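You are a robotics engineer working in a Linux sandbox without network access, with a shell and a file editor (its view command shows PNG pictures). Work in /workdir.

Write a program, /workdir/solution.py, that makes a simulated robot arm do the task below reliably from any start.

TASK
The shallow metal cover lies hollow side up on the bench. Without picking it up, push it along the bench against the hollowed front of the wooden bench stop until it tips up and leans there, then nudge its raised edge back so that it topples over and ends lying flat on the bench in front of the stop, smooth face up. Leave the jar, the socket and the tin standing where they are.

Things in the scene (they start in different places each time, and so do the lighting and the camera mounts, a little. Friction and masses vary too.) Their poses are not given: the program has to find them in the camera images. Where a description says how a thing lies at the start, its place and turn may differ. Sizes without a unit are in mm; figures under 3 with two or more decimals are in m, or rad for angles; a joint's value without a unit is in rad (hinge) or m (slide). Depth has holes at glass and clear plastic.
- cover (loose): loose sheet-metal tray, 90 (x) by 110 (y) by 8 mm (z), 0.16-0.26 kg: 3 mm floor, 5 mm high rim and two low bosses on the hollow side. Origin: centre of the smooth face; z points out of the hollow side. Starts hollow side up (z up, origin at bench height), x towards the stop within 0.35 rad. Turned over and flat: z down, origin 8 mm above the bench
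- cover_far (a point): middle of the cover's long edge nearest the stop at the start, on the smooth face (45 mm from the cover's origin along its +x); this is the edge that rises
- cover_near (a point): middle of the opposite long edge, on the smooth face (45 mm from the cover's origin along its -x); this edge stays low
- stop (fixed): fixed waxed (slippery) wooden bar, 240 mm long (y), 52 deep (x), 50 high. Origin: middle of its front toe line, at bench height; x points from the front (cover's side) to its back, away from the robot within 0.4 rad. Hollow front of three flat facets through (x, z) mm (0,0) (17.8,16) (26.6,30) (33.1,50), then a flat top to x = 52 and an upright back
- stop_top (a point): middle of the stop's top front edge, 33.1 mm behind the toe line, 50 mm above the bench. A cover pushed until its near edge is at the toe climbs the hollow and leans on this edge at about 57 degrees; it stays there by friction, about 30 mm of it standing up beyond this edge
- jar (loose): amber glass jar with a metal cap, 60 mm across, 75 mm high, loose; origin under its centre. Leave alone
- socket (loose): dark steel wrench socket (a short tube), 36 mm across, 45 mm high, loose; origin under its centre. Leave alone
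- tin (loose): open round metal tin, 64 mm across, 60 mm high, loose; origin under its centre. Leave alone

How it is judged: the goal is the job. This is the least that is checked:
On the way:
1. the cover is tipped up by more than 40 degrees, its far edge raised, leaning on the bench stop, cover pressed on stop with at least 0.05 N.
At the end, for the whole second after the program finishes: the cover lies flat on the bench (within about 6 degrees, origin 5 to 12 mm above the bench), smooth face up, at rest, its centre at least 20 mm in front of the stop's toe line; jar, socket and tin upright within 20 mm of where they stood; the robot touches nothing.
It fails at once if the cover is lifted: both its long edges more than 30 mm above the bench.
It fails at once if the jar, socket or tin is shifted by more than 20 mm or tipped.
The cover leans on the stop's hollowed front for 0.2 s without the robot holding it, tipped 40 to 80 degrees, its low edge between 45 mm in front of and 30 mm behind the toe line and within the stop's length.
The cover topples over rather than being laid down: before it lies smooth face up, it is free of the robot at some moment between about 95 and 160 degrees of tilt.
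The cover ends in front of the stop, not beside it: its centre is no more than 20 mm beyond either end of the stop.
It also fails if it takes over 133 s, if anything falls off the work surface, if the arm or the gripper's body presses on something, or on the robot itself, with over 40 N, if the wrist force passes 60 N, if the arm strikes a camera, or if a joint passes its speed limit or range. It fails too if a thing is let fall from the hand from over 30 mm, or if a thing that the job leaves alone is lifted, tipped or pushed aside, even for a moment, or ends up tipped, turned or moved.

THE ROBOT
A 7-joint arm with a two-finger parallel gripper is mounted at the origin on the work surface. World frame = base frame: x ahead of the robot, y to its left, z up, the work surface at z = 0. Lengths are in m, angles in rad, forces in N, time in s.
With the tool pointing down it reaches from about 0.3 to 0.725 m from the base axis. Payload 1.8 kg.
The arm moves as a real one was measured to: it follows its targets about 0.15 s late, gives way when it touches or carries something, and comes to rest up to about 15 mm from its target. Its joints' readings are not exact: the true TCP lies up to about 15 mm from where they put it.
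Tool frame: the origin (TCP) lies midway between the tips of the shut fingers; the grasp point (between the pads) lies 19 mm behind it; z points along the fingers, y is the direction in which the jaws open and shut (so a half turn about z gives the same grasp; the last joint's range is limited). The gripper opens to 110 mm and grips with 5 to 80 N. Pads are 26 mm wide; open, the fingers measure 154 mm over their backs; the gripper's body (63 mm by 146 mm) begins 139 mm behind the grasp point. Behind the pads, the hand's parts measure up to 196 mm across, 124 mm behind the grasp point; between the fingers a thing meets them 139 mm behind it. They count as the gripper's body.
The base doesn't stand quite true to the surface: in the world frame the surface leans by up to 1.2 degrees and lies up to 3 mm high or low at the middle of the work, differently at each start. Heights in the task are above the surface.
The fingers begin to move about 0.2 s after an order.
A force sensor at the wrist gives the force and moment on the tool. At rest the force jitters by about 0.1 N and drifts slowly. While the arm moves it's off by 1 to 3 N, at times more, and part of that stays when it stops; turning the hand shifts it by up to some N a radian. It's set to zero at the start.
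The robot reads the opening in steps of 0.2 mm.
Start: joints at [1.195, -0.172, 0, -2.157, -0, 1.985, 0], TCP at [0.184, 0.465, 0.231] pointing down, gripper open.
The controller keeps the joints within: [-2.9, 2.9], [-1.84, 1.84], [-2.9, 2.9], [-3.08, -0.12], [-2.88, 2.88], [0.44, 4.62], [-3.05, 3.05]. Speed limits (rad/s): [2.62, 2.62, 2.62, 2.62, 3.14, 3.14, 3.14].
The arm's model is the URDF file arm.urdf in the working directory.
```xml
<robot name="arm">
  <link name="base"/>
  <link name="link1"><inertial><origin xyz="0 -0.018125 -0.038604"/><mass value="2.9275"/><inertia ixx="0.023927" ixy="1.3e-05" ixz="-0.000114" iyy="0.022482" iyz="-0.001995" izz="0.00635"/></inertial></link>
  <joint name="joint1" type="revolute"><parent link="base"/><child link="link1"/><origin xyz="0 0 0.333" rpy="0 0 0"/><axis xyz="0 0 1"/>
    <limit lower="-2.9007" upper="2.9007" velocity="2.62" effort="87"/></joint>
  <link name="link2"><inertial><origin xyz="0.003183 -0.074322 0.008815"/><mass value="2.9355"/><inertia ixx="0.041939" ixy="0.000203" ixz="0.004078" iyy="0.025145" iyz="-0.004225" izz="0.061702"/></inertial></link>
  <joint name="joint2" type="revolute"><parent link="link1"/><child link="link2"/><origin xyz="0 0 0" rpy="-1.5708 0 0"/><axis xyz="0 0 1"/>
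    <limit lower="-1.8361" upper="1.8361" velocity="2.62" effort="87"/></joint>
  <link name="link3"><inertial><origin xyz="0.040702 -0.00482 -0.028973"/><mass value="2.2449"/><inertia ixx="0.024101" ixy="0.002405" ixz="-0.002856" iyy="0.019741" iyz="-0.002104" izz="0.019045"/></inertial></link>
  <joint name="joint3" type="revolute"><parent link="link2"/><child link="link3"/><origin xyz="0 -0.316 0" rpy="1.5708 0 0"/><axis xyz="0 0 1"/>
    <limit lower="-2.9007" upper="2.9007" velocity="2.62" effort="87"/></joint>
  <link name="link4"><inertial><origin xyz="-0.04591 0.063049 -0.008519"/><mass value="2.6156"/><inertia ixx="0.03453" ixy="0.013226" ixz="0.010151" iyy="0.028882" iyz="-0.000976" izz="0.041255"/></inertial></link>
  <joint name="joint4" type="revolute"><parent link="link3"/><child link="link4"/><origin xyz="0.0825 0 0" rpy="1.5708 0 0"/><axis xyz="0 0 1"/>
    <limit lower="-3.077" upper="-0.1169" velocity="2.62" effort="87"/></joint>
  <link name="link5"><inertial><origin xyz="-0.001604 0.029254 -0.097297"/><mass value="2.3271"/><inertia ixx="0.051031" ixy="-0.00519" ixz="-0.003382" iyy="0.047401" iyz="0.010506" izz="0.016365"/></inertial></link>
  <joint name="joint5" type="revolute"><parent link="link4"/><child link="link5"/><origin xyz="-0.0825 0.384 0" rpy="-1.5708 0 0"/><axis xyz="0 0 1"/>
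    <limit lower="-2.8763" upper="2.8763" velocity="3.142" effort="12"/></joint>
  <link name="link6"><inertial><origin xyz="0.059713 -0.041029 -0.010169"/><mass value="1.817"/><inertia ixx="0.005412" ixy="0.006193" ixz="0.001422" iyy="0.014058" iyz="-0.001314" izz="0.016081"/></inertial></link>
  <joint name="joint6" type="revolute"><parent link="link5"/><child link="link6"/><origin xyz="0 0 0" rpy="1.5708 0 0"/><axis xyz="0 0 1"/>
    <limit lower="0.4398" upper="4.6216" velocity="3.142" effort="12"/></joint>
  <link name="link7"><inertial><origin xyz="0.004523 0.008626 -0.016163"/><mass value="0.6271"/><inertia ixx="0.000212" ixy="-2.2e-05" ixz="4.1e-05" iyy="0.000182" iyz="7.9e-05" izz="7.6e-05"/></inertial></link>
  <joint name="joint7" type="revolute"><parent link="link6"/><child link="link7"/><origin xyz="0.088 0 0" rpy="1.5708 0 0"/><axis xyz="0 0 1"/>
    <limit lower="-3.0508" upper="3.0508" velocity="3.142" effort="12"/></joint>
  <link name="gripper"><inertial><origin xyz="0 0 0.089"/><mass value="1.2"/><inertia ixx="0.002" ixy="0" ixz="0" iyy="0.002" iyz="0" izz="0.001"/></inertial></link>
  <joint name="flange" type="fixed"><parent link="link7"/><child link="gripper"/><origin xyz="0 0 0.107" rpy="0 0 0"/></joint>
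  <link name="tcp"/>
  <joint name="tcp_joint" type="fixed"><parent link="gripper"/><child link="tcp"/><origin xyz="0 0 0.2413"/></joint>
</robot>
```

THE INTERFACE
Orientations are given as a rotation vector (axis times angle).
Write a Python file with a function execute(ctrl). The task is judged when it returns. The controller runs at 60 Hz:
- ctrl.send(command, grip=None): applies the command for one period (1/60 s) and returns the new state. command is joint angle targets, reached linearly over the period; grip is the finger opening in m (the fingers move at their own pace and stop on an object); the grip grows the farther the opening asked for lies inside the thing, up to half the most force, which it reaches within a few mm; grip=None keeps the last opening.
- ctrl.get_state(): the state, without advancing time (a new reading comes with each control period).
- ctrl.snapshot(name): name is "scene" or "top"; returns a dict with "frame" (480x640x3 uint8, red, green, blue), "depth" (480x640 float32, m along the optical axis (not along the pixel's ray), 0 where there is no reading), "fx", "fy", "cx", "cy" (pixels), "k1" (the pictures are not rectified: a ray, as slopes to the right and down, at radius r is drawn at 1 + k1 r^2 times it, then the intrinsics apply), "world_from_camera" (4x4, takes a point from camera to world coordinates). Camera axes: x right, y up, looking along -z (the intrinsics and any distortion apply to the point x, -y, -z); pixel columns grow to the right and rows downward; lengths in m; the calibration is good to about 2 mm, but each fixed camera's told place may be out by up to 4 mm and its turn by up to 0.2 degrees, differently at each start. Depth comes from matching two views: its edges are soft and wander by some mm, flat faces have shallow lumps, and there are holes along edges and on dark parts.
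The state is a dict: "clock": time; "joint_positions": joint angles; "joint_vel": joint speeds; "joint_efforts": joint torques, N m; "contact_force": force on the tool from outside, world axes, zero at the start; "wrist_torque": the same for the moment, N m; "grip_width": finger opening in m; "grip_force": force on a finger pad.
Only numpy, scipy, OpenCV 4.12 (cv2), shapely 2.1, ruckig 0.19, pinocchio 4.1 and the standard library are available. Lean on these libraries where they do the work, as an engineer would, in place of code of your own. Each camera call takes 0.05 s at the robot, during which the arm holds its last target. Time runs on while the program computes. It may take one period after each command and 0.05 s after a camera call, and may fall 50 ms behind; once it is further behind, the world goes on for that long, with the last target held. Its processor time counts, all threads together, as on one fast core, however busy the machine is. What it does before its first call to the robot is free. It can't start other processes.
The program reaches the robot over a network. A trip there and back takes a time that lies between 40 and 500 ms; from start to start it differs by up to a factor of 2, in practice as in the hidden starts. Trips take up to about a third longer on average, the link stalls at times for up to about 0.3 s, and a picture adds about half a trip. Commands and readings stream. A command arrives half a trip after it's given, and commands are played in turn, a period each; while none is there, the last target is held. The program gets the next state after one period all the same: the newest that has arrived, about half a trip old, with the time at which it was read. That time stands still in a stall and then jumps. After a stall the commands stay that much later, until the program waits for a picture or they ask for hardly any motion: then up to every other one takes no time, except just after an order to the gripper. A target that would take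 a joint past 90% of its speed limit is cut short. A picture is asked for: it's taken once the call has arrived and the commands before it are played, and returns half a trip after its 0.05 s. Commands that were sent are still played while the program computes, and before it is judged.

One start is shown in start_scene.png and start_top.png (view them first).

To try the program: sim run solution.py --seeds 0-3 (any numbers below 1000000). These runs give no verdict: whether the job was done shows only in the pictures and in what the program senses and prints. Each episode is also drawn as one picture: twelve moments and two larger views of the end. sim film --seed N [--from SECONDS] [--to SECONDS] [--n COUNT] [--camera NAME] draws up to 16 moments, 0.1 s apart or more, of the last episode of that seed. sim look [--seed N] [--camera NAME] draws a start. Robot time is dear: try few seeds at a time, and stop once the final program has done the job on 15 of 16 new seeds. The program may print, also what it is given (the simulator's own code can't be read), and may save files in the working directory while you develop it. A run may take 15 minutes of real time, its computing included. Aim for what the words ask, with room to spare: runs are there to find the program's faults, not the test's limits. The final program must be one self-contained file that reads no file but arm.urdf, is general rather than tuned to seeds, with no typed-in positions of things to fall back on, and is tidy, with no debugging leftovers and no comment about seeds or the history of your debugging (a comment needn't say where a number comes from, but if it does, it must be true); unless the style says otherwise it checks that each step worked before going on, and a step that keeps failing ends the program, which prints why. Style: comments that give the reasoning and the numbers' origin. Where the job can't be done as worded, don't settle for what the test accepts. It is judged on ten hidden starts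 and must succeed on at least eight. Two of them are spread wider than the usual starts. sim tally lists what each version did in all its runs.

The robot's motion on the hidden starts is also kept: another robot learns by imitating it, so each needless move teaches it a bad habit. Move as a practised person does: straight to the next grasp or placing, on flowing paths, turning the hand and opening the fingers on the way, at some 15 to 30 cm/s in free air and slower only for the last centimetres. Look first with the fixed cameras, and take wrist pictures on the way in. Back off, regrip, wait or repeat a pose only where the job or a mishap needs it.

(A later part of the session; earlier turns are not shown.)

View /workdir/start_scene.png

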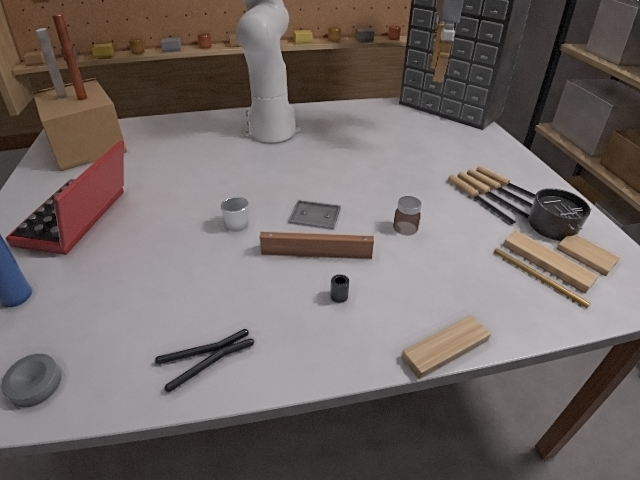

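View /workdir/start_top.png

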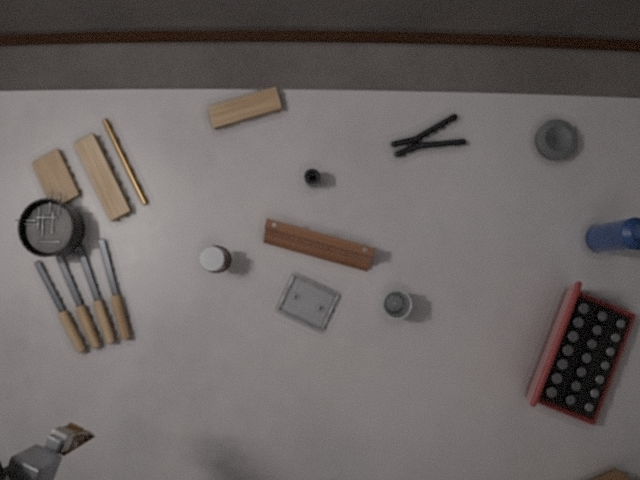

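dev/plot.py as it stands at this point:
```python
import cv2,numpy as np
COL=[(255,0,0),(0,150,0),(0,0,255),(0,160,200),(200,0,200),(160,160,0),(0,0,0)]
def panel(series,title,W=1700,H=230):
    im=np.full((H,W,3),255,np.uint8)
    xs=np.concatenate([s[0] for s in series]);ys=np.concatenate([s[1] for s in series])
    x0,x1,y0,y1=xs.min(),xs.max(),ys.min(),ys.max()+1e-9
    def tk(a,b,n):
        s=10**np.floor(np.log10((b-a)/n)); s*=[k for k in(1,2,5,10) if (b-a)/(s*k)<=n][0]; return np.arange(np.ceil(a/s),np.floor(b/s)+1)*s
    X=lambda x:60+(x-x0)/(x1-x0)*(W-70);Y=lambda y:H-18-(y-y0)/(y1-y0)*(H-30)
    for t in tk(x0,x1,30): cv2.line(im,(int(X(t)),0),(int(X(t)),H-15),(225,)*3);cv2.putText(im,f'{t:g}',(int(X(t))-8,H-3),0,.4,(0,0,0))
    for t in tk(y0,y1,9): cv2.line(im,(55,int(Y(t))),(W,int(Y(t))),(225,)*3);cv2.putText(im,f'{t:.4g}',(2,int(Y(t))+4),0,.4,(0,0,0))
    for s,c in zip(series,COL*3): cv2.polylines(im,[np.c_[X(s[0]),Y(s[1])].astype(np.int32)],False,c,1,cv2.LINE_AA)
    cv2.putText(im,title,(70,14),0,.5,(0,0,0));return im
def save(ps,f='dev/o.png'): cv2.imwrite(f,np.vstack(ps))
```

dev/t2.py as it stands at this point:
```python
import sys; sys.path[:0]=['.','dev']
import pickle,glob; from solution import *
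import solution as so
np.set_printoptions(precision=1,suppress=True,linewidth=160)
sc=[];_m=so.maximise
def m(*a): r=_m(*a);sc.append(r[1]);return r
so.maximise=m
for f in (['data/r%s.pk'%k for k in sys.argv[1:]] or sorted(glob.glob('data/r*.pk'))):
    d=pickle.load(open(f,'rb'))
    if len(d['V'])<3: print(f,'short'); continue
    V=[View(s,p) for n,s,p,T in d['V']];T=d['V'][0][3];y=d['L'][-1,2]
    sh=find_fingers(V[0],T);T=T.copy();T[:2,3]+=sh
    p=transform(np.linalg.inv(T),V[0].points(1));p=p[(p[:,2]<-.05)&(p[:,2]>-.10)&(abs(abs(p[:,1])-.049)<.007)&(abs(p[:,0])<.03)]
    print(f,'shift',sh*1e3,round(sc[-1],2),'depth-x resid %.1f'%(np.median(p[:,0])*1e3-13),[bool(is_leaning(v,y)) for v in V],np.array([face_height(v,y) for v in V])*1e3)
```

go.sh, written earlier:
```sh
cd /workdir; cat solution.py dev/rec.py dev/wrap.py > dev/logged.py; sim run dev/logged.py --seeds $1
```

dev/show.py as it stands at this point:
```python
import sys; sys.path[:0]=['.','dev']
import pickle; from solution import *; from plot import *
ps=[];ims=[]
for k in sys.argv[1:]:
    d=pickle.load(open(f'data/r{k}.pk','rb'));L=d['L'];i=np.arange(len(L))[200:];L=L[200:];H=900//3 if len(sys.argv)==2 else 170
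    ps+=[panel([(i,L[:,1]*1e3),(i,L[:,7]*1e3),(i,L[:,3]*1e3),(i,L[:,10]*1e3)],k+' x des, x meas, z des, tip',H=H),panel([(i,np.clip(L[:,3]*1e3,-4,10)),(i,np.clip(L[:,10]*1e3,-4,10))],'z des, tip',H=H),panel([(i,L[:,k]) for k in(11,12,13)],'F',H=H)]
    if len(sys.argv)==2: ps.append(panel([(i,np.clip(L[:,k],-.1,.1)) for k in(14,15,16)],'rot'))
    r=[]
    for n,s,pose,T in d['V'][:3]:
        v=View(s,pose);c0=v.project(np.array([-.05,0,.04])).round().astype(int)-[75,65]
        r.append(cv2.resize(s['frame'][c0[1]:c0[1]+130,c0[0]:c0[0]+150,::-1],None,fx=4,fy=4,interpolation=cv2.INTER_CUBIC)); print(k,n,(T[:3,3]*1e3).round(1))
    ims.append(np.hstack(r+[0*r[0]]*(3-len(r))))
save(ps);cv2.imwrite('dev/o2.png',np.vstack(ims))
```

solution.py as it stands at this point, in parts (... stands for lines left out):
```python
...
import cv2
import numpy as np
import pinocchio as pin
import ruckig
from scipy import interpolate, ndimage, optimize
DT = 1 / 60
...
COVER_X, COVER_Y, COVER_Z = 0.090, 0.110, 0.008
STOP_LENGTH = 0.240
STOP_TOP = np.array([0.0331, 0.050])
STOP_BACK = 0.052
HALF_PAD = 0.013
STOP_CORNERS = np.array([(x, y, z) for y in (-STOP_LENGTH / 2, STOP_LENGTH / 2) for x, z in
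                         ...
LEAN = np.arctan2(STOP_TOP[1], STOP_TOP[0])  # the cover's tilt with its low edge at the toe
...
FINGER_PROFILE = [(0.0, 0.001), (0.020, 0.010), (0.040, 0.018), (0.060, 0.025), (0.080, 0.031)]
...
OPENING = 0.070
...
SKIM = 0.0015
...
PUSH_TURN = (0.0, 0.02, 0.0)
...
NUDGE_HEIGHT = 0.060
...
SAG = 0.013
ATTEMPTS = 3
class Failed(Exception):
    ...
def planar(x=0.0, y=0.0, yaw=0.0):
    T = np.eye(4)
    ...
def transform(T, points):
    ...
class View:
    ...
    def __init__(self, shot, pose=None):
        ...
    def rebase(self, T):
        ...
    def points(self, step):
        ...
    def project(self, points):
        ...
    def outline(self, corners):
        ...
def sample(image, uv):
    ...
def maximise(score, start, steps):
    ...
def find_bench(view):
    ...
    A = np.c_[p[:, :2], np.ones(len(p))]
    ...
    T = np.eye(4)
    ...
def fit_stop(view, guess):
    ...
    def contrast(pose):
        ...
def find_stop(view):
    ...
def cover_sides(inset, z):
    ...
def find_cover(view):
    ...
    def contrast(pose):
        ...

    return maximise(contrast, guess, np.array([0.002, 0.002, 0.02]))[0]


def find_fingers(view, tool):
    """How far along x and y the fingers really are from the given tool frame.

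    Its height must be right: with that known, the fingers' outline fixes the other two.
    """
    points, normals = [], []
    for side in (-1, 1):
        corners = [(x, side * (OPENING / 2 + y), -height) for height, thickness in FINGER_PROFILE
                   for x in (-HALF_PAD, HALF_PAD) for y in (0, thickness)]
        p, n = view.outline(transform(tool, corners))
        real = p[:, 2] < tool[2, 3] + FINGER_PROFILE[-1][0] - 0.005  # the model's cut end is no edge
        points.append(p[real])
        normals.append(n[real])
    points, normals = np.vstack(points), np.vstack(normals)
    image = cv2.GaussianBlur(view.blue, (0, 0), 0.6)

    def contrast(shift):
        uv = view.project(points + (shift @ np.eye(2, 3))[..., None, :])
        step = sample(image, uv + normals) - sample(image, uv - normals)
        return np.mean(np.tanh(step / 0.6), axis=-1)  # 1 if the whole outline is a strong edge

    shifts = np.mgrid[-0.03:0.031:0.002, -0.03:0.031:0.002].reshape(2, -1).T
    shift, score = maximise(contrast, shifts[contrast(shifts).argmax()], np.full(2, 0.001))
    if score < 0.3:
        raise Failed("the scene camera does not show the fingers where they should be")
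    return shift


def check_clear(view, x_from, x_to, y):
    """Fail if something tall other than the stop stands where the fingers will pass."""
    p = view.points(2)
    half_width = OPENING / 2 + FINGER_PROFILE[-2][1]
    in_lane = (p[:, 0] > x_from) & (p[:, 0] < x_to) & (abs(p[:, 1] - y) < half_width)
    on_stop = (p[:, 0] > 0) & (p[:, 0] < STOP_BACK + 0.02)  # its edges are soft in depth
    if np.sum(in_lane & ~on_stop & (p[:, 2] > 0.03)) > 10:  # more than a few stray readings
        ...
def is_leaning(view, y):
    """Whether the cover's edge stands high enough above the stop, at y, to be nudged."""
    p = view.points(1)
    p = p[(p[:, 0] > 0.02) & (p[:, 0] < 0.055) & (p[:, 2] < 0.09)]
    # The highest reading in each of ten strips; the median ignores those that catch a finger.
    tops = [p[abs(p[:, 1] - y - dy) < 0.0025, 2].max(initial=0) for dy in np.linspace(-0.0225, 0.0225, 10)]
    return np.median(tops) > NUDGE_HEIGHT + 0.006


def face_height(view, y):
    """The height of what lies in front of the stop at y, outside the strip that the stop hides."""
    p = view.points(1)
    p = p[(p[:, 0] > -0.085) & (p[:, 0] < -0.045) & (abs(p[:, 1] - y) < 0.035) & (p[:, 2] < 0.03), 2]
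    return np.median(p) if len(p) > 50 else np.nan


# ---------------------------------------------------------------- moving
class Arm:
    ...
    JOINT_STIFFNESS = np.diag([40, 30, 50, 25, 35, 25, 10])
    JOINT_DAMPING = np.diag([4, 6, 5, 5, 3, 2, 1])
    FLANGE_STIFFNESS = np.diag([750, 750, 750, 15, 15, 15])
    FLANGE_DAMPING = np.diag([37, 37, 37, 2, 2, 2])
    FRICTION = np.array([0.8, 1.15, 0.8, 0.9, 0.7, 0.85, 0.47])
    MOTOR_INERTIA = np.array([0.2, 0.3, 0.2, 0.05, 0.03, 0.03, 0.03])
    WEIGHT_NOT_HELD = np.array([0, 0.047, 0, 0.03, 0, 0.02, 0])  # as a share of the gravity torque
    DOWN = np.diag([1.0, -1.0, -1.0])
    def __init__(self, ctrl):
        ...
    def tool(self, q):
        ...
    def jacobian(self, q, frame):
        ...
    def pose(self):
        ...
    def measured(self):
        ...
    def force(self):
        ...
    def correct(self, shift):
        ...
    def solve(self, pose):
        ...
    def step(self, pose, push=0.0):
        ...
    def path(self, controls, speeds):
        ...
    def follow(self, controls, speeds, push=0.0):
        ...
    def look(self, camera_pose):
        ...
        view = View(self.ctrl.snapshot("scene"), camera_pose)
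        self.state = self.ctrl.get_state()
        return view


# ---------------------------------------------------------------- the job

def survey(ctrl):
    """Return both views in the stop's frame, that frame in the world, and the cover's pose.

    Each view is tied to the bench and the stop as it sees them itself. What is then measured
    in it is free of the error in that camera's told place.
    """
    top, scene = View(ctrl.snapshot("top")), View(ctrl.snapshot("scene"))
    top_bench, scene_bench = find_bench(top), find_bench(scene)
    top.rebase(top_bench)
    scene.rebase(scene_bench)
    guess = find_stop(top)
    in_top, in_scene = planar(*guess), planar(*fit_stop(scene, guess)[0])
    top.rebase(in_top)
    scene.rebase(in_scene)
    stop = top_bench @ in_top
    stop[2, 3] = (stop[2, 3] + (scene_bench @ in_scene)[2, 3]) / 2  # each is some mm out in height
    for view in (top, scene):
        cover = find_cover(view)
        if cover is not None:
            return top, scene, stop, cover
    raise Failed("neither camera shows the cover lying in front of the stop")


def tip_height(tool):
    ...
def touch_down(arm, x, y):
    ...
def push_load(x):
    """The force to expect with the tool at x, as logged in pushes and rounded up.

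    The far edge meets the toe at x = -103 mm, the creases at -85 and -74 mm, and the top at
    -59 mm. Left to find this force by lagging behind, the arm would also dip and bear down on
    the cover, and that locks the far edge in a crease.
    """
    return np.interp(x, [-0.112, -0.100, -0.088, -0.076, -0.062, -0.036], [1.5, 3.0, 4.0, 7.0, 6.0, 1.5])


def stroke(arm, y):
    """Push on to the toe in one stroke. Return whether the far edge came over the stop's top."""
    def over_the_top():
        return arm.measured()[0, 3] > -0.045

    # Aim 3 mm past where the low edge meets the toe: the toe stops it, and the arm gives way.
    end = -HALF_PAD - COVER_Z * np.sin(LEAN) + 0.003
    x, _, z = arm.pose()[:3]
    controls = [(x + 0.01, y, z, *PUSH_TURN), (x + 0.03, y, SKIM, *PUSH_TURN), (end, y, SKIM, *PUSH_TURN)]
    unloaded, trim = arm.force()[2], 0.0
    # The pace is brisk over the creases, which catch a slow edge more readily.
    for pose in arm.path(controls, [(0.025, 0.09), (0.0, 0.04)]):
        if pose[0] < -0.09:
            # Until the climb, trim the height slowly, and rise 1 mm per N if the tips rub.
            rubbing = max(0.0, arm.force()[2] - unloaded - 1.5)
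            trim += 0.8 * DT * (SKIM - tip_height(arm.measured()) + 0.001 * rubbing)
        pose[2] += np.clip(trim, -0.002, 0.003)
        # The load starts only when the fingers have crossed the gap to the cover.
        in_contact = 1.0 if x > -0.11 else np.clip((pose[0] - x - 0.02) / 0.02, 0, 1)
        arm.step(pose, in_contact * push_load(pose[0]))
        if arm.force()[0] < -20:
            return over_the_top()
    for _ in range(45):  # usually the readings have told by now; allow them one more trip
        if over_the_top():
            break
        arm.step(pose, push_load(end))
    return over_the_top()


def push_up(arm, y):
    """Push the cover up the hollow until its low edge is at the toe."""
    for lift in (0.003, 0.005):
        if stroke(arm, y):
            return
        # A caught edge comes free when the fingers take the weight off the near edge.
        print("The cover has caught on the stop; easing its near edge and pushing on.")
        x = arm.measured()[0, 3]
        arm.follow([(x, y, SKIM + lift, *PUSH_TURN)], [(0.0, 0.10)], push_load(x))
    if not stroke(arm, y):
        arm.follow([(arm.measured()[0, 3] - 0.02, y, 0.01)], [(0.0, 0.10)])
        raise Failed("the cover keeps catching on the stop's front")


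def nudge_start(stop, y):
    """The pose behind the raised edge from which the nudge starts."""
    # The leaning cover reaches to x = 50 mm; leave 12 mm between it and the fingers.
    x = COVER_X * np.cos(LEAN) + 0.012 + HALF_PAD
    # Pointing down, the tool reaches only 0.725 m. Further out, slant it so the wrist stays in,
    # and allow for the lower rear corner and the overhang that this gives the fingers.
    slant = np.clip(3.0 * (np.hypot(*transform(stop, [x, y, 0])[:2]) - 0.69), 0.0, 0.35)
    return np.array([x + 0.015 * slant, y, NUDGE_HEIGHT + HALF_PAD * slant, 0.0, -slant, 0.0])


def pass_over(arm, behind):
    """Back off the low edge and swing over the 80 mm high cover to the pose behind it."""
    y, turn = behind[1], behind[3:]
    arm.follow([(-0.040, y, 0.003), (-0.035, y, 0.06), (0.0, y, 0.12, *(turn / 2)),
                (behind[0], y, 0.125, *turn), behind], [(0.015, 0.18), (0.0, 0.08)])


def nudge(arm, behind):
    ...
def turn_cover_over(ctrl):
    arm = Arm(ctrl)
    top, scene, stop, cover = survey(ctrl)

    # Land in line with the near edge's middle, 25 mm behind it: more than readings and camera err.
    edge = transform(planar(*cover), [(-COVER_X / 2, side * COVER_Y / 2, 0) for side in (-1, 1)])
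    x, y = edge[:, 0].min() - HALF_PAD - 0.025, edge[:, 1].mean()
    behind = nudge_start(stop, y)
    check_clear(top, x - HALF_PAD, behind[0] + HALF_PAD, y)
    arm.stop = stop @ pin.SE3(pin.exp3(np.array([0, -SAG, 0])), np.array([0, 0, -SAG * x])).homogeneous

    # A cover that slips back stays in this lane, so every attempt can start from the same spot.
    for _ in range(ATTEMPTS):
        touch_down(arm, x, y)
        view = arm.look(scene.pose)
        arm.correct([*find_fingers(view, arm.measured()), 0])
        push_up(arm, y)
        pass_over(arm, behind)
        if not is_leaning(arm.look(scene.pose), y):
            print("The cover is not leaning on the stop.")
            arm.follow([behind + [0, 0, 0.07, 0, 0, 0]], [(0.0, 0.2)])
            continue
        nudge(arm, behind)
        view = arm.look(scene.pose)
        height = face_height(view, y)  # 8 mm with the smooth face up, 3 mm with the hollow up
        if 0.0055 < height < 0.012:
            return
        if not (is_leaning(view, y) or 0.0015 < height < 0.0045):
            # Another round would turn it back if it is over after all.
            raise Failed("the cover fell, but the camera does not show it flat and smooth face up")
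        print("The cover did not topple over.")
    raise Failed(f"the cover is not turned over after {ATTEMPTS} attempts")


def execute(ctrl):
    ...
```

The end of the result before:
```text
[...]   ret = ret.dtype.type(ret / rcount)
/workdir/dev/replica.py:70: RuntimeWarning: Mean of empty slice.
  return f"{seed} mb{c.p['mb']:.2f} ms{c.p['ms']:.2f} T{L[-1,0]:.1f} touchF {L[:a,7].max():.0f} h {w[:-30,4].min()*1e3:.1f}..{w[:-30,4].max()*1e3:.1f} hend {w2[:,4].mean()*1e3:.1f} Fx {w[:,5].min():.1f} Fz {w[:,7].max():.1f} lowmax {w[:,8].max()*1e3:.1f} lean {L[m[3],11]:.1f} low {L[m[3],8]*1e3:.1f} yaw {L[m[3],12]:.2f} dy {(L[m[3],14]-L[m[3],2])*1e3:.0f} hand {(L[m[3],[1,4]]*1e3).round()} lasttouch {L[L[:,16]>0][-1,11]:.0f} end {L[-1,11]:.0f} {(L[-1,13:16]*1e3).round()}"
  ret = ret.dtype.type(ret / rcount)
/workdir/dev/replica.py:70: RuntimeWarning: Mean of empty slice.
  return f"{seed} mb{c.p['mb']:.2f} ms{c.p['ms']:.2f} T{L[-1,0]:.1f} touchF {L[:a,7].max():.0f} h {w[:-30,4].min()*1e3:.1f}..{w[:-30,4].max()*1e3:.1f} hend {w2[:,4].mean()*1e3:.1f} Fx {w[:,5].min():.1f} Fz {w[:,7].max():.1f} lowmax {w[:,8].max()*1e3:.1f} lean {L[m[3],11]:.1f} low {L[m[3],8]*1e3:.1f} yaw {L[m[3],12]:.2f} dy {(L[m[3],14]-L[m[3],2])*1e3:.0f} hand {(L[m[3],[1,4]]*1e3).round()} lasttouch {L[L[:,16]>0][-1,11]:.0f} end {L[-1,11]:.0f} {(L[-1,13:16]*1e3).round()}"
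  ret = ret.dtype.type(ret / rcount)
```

```bash
cd /workdir; sed -i 's/arm.correct(\[0, 0, -height - 0.0001 \* lifts\[-1\]\]).*/arm.correct([0, 0, -height - 0.0005])  # pressed with 5 N, the tips read about 0.5 mm low/' solution.py
cat > dev/summ.py <<'E'
import sys; sys.path[:0]=['.','dev']
import pickle; from solution import *; from plot import *
ps=[]
for k in sys.argv[1:]:
    d=pickle.load(open(f'data/r{k}.pk','rb'));L=d['L'];a=d['V'][0][0];b=d['V'][1][0] if len(d['V'])>1 else len(L)
    w=L[a:b];e=np.argmax(w[:,10]>.012) or len(w);w=w[:e];i=np.arange(len(w))
    ps.append(np.hstack([panel([(w[:,7]*1e3,w[:,11]),(w[:,7]*1e3,w[:,10]*1e3),(w[:,7]*1e3,w[:,13])],k+' vs x: Fx, tip, Fz',W=1000,H=260),panel([(i,w[:,1]*1e3),(i,w[:,7]*1e3)],'x',W=700,H=260)]))
    print(k,'pre-nudge',(d['V'][1][3][:3,3]*1e3).round(1) if len(d['V'])>1 else '',(L[b-1,1:7]*1e3).round(1),'xmax',(w[:,7].max()*1e3).round(1))
save(ps)
E
sh dev/go.sh 0,4,5,6 > out.txt 2>&1 || sh dev/go.sh 4-7 > out.txt; cat out.txt; K=$(grep ' log ' out.txt | awk '{print $2}'); python3 dev/show.py $K >/dev/null; python3 dev/summ.py $K; python3 dev/t2.py $K
```

View /workdir/dev/o.png

View /workdir/dev/o2.png

```text
seed 0: ran (15.98 s, 0.29 s of it while the program computed)
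  peaks (forces smoothed over 0.04 s; joint_speed as a share of its limit): {'wrist_N': 10.83, 'joint_speed': 0.25}
  printed:
    The cover lies smooth face up in front of the stop.
    log 538863
seed 4: ran (17.69 s, 0.23 s of it while the program computed)
  peaks (forces smoothed over 0.04 s; joint_speed as a share of its limit): {'wrist_N': 17.65, 'joint_speed': 0.31}
  printed:
    The cover lies smooth face up in front of the stop.
    log 538478
seed 5: ran (16.35 s, 0.28 s of it while the program computed)
  peaks (forces smoothed over 0.04 s; joint_speed as a share of its limit): {'wrist_N': 16.74, 'joint_speed': 0.3}
  printed:
    The cover lies smooth face up in front of the stop.
    log 532779
seed 6: ran (16.12 s, 0.23 s of it while the program computed)
  peaks (forces smoothed over 0.04 s; joint_speed as a share of its limit): {'wrist_N': 13.3, 'joint_speed': 0.32}
  printed:
    The cover lies smooth face up in front of the stop.
    log 577685
seed 0 drawn, picture: /workdir/pics/film_17_0.png
seed 4 drawn, picture: /workdir/pics/film_17_4.png
seed 5 drawn, picture: /workdir/pics/film_17_5.png
seed 6 drawn, picture: /workdir/pics/film_17_6.png
4 run
538863 pre-nudge [75.3 23.  62. ] [  76.5   23.4   61.6   -0.  -120.6    0. ] xmax -16.0
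538478 pre-nudge [74.   2.  60.5] [ 74.9   2.2  60.2  -0.  -17.1   0. ] xmax -16.6
532779 pre-nudge [74.1  1.1 60.2] [74.7  1.4 60.  -0.   0.  -0. ] xmax -16.5
577685 pre-nudge [73.9 14.3 60.2] [74.7 14.  60.  -0.   0.   0. ] xmax -15.9
data/r538863.pk shift [-2.7  1. ] 0.6 depth-x resid -6.9 [False, True, False] [3.4 0.8 7.8]
data/r538478.pk shift [-6.1 -3.7] 0.6 depth-x resid -5.4 [False, True, False] [ 2.2 -0.9  7.5]
data/r532779.pk shift [-8.2 -0. ] 0.82 depth-x resid -1.2 [False, True, False] [1.5 0.9 6.8]
data/r577685.pk shift [-5.5 -1.3] 0.74 depth-x resid -6.4 [False, True, False] [2.1 0.2 7. ]
```

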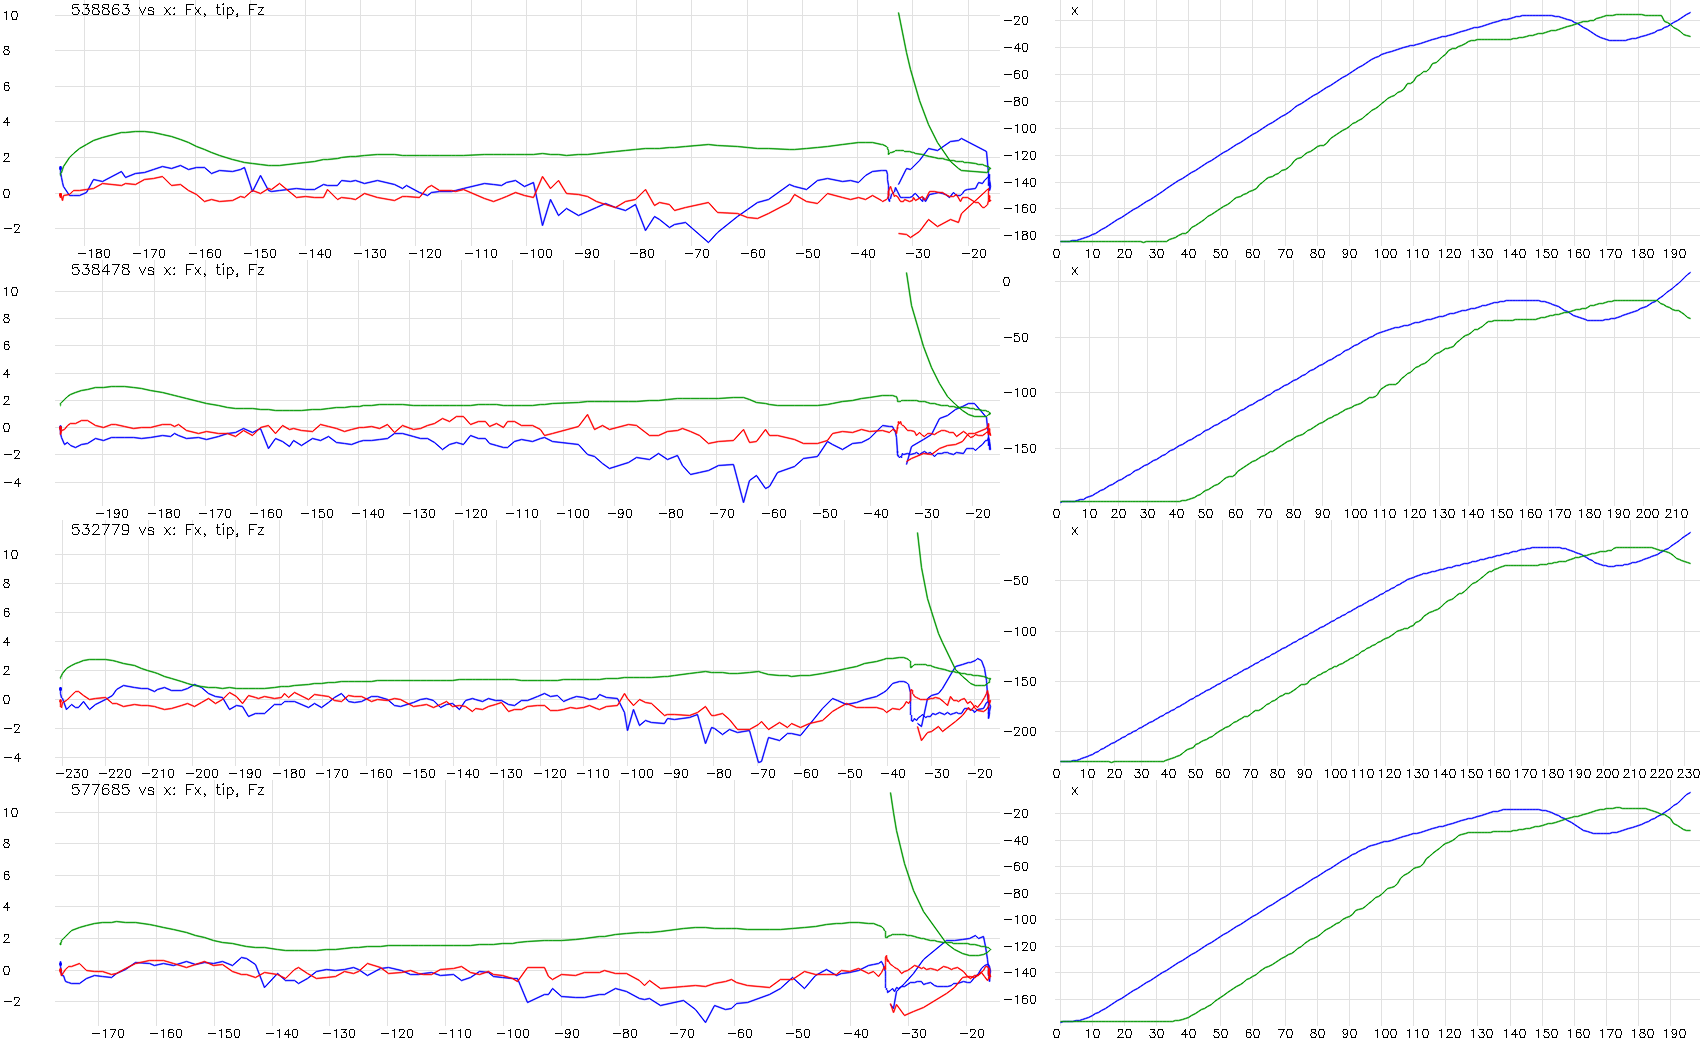

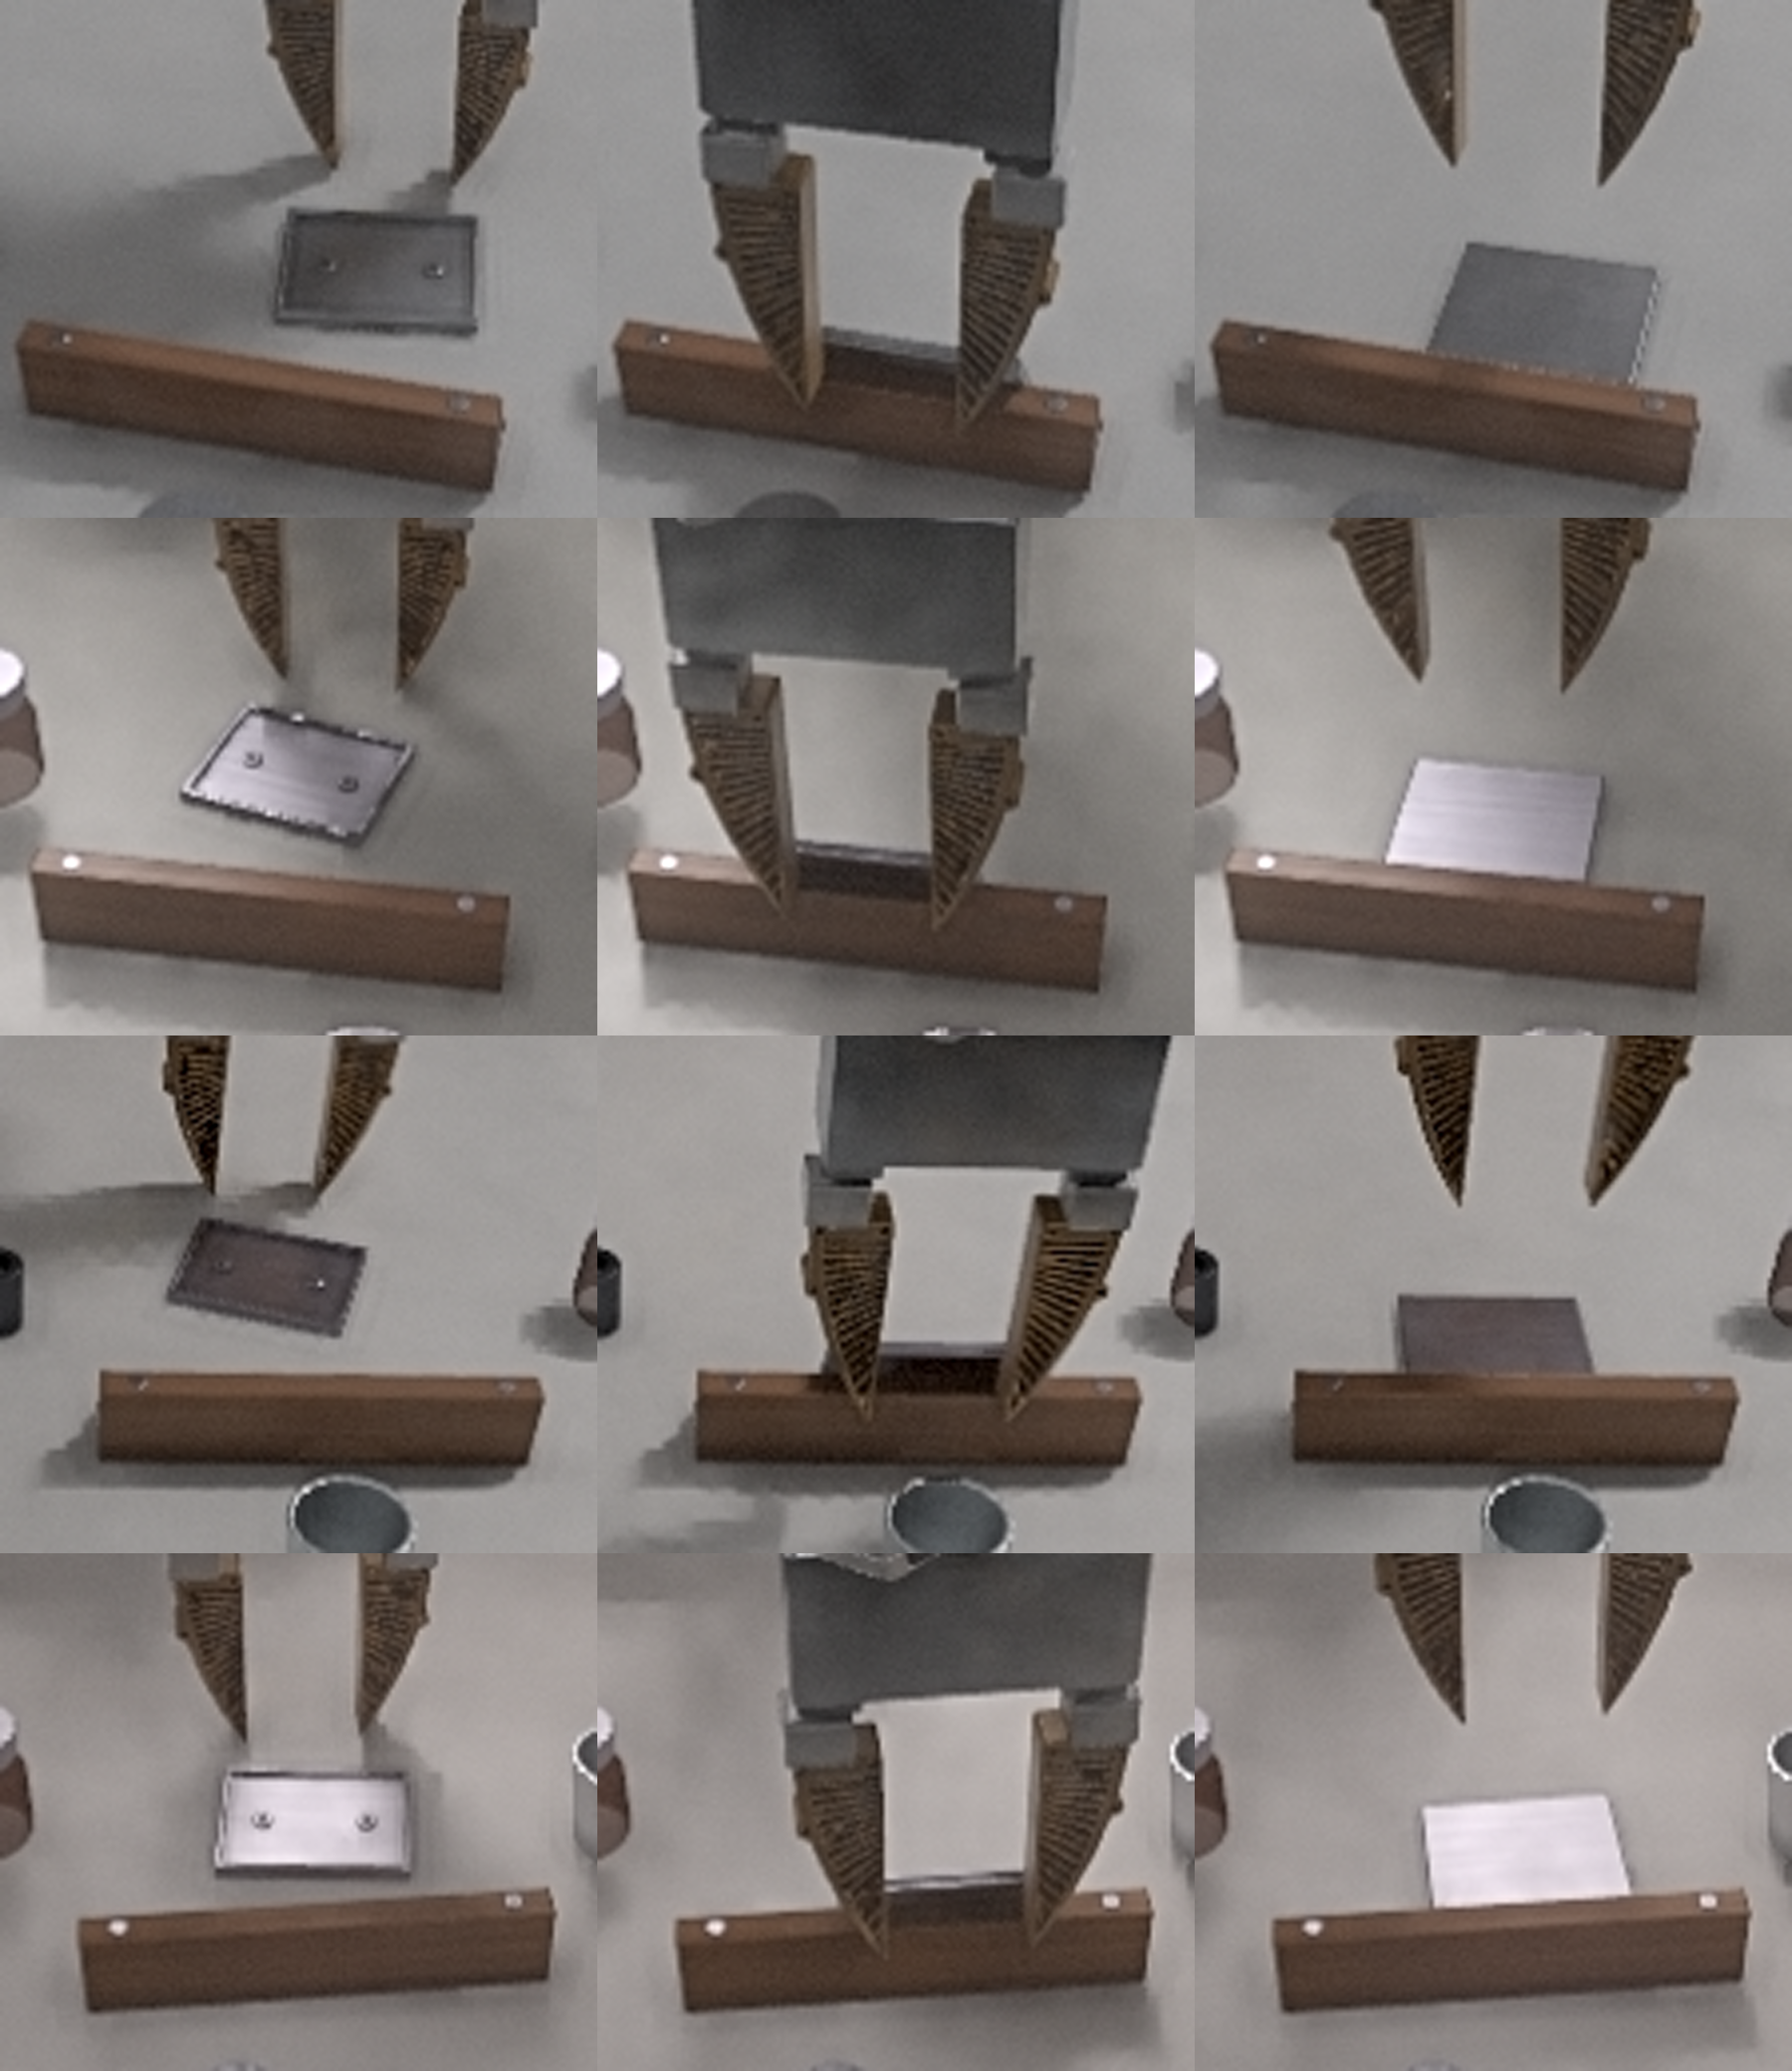

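```bash
cd /workdir; python3 - <<'E'
s=open('solution.py').read()
def rep(a,b):
    global s
    assert s.count(a)==1,a
    s=s.replace(a,b)
rep('''    Its height must be right: with that known, the fingers' outline fixes the other two.
''','''    Their outline tells where they are across the camera's view, and depth how far off.
''')
rep('''        raise Failed("the scene camera does not show the fingers where they should be")
    return shift
''','''        raise Failed("the scene camera does not show the fingers where they should be")

    # Use the fingers' front faces 50 to 100 mm up, where they are wide enough for good depth.
    p = transform(np.linalg.inv(tool), view.points(1) - [*shift, 0])
    on_face = ((abs(p[:, 0]) < 0.03) & (abs(abs(p[:, 1]) - OPENING / 2 - 0.014) < 0.007)
               & (p[:, 2] < -0.05) & (p[:, 2] > -0.10))
    if on_face.sum() < 20:
        raise Failed("the scene camera has no depth readings on the fingers")
    sight = view.pose[:2, 3] - tool[:2, 3]
    return shift + (np.median(p[on_face, 0]) - HALF_PAD) * sight / sight[0]
''')
a=s.index('    p = view.points(1)\n    p = p[(p[:, 0] > 0.02)');b=s.index('def face_height')
s=s[:a]+'''    p = view.points(1)
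    above_stop = (p[:, 0] > 0.035) & (p[:, 0] < 0.055) & (abs(p[:, 1] - y) < COVER_Y / 2)
    in_reach = (p[:, 2] > NUDGE_HEIGHT + 0.006) & (p[:, 2] < 0.085)
    return np.sum(above_stop & in_reach) > 40  # the fingers' soft edges leave a few readings there


'''+s[b:]
rep('''    return np.interp(x, [-0.112, -0.100, -0.088, -0.076, -0.062, -0.036], [1.5, 3.0, 4.0, 7.0, 6.0, 1.5])''',
'''    return np.interp(x, [-0.112, -0.100, -0.088, -0.076, -0.065, -0.052, -0.020],
                     [1.3, 2.8, 4.0, 6.8, 5.6, 3.4, 1.5])''')
rep('''def stroke(arm, y):
    """Push on to the toe in one stroke. Return whether the far edge came over the stop's top."""''','''def stroke(arm, meet, y):
    """Push on to the toe in one stroke. Return whether the far edge came over the stop's top.

    meet is the tool's x at which the fingers first touch the cover.
    """''')
rep('[(0.025, 0.09), (0.0, 0.04)]','[(0.012, 0.085), (0.0, 0.05)]')
rep('''        # The load starts only when the fingers have crossed the gap to the cover.
        in_contact = 1.0 if x > -0.11 else np.clip((pose[0] - x - 0.02) / 0.02, 0, 1)
        arm.step(pose, in_contact * push_load(pose[0]))
''','''        arm.step(pose, push_load(pose[0]) if pose[0] > meet else 0.0)
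''')
rep('def push_up(arm, y):','def push_up(arm, meet, y):')
s=s.replace('stroke(arm, y)','stroke(arm, meet, y)')
rep('''    """The pose behind the raised edge from which the nudge starts."""
''','''    """The pose behind the raised edge from which the nudge starts."""
    # One fingertip, 8 mm thick where it touches, takes the middle of the edge. The other passes
    # beside the cover, on the side towards the stop's middle.
    y -= np.copysign(OPENING / 2 + 0.004, y)
''')
rep('''    y, turn = behind[1], behind[3:]
    arm.follow([(-0.040, y, 0.003), (-0.035, y, 0.06), (0.0, y, 0.12, *(turn / 2)),
                (behind[0], y, 0.125, *turn), behind], [(0.015, 0.18), (0.0, 0.08)])''',
'''    y, turn = arm.pose()[1], behind[3:]
    arm.follow([(-0.040, y, 0.003), (-0.035, y, 0.06), (0.0, (y + behind[1]) / 2, 0.12, *(turn / 2)),
                (*behind[:2], 0.125, *turn), behind], [(0.015, 0.18), (0.0, 0.08)])''')
rep('''    top, scene, stop, cover = survey(ctrl)
''','''    top, scene, stop, cover = persist(lambda: survey(ctrl))
''')
rep('''    x, y = edge[:, 0].min() - HALF_PAD - 0.025, edge[:, 1].mean()
    behind = nudge_start(stop, y)
    check_clear(top, x - HALF_PAD, behind[0] + HALF_PAD, y)
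''','''    meet, y = edge[:, 0].min() - HALF_PAD, edge[:, 1].mean()
    x = meet - 0.025
    behind = nudge_start(stop, y)
    check_clear(top, x - HALF_PAD, 0.0, y)
    check_clear(top, 0.0, behind[0] + HALF_PAD, behind[1])
''')
rep('''        view = arm.look(scene.pose)
        arm.correct([*find_fingers(view, arm.measured()), 0])
        push_up(arm, y)''','''        shift = persist(lambda: find_fingers(arm.look(scene.pose), arm.measured()))
        arm.correct([*shift, 0])
        push_up(arm, meet, y)''')
rep('''def survey(ctrl):''','''def persist(looking):
    """The result of a step that only looks, with new pictures if it fails."""
    for _ in range(ATTEMPTS - 1):
        try:
            return looking()
        except Failed as why:
            print(f"Looking again: {why}.")
    return looking()


def survey(ctrl):''')
open('solution.py','w').write(s)
E
cat > dev/inj.py <<'E'
# fault injection: 1st attempt stops short of leaning; 2nd is pushed without feed-forward at first
_pu=push_up;_n=[0];_pl=push_load;_st=stroke
def push_up(arm,meet,y):
    _n[0]+=1
    if _n[0]==1:
        arm.follow([(-.10,y,SKIM,*PUSH_TURN)],[(0,.08)],1.)
        arm.follow([(-.125,y,SKIM,*PUSH_TURN)],[(0,.08)]); arm.follow([(-.11,y,.03)],[(0,.1)]);arm.follow([(-.02,y,.03)],[(0,.15)])
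    else: _pu(arm,meet,y)
_k=[0]
def stroke(arm,meet,y):
    global push_load
    _k[0]+=1
    if _k[0]==1:
        for pose in arm.path([(-.062,y,SKIM,*PUSH_TURN)],[(0,.04)]): arm.step(pose,0.)
        push_load=lambda x:0.
    r=_st(arm,meet,y); push_load=_pl; print('stroke',r,len(_L),arm.measured()[:3,3],arm.force()); return r
E
cat solution.py dev/inj.py dev/rec.py dev/wrap.py > dev/e3.py; sim run dev/e3.py --seeds 1;  python3 dev/show.py 543637; python3 - <<'E'
import sys; sys.path[:0]=['.','dev']
import pickle; from solution import *
d=pickle.load(open('data/r543637.pk','rb'));y=d['L'][d['V'][0][0]+100,2]
for n,s,p,T in d['V']:
    v=View(s,p);p=v.points(1);print(n,np.sum((p[:,0]>.035)&(p[:,0]<.055)&(abs(p[:,1]-y)<.055)&(p[:,2]>.066)&(p[:,2]<.085)),face_height(v,y))
E
```

View /workdir/dev/o.png

```text
seed 1: ran (35.03 s, 0.46 s of it while the program computed)
  peaks (forces smoothed over 0.04 s; joint_speed as a share of its limit): {'wrist_N': 29.84, 'joint_speed': 0.38}
  printed:
    The cover is not leaning on the stop.
    stroke False 1257 [-0.08219601 -0.00490168  0.0031175 ] [-27.87774775  -3.2080868    8.50462182]
    The cover has caught on the stop; easing its near edge and pushing on.
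    stroke False 1315 [-0.08324668 -0.0052915   0.00266329] [-20.20782762  -0.45934288   5.78377295]
    The cover has caught on the stop; easing its near edge and pushing on.
    stroke True 1400 [-0.04000144 -0.01046604  0.00420218] [-2.2890367   0.2951244  -0.09034875]
    The cover lies smooth face up in front of the stop.
    log 543637
seed 1 drawn, picture: /workdir/pics/film_18_1.png
1 run
543637 291 [-198.6   -7.1    2.2]
543637 637 [73.8 32.6 60.2]
543637 943 [-198.7   -7.3    2.1]
291 0 0.0019066413872655952
637 4 0.0044231661312238435
943 0 0.0026238035841190666
1522 102 0.0003844577764928192
1652 0 0.007639376670149023
```

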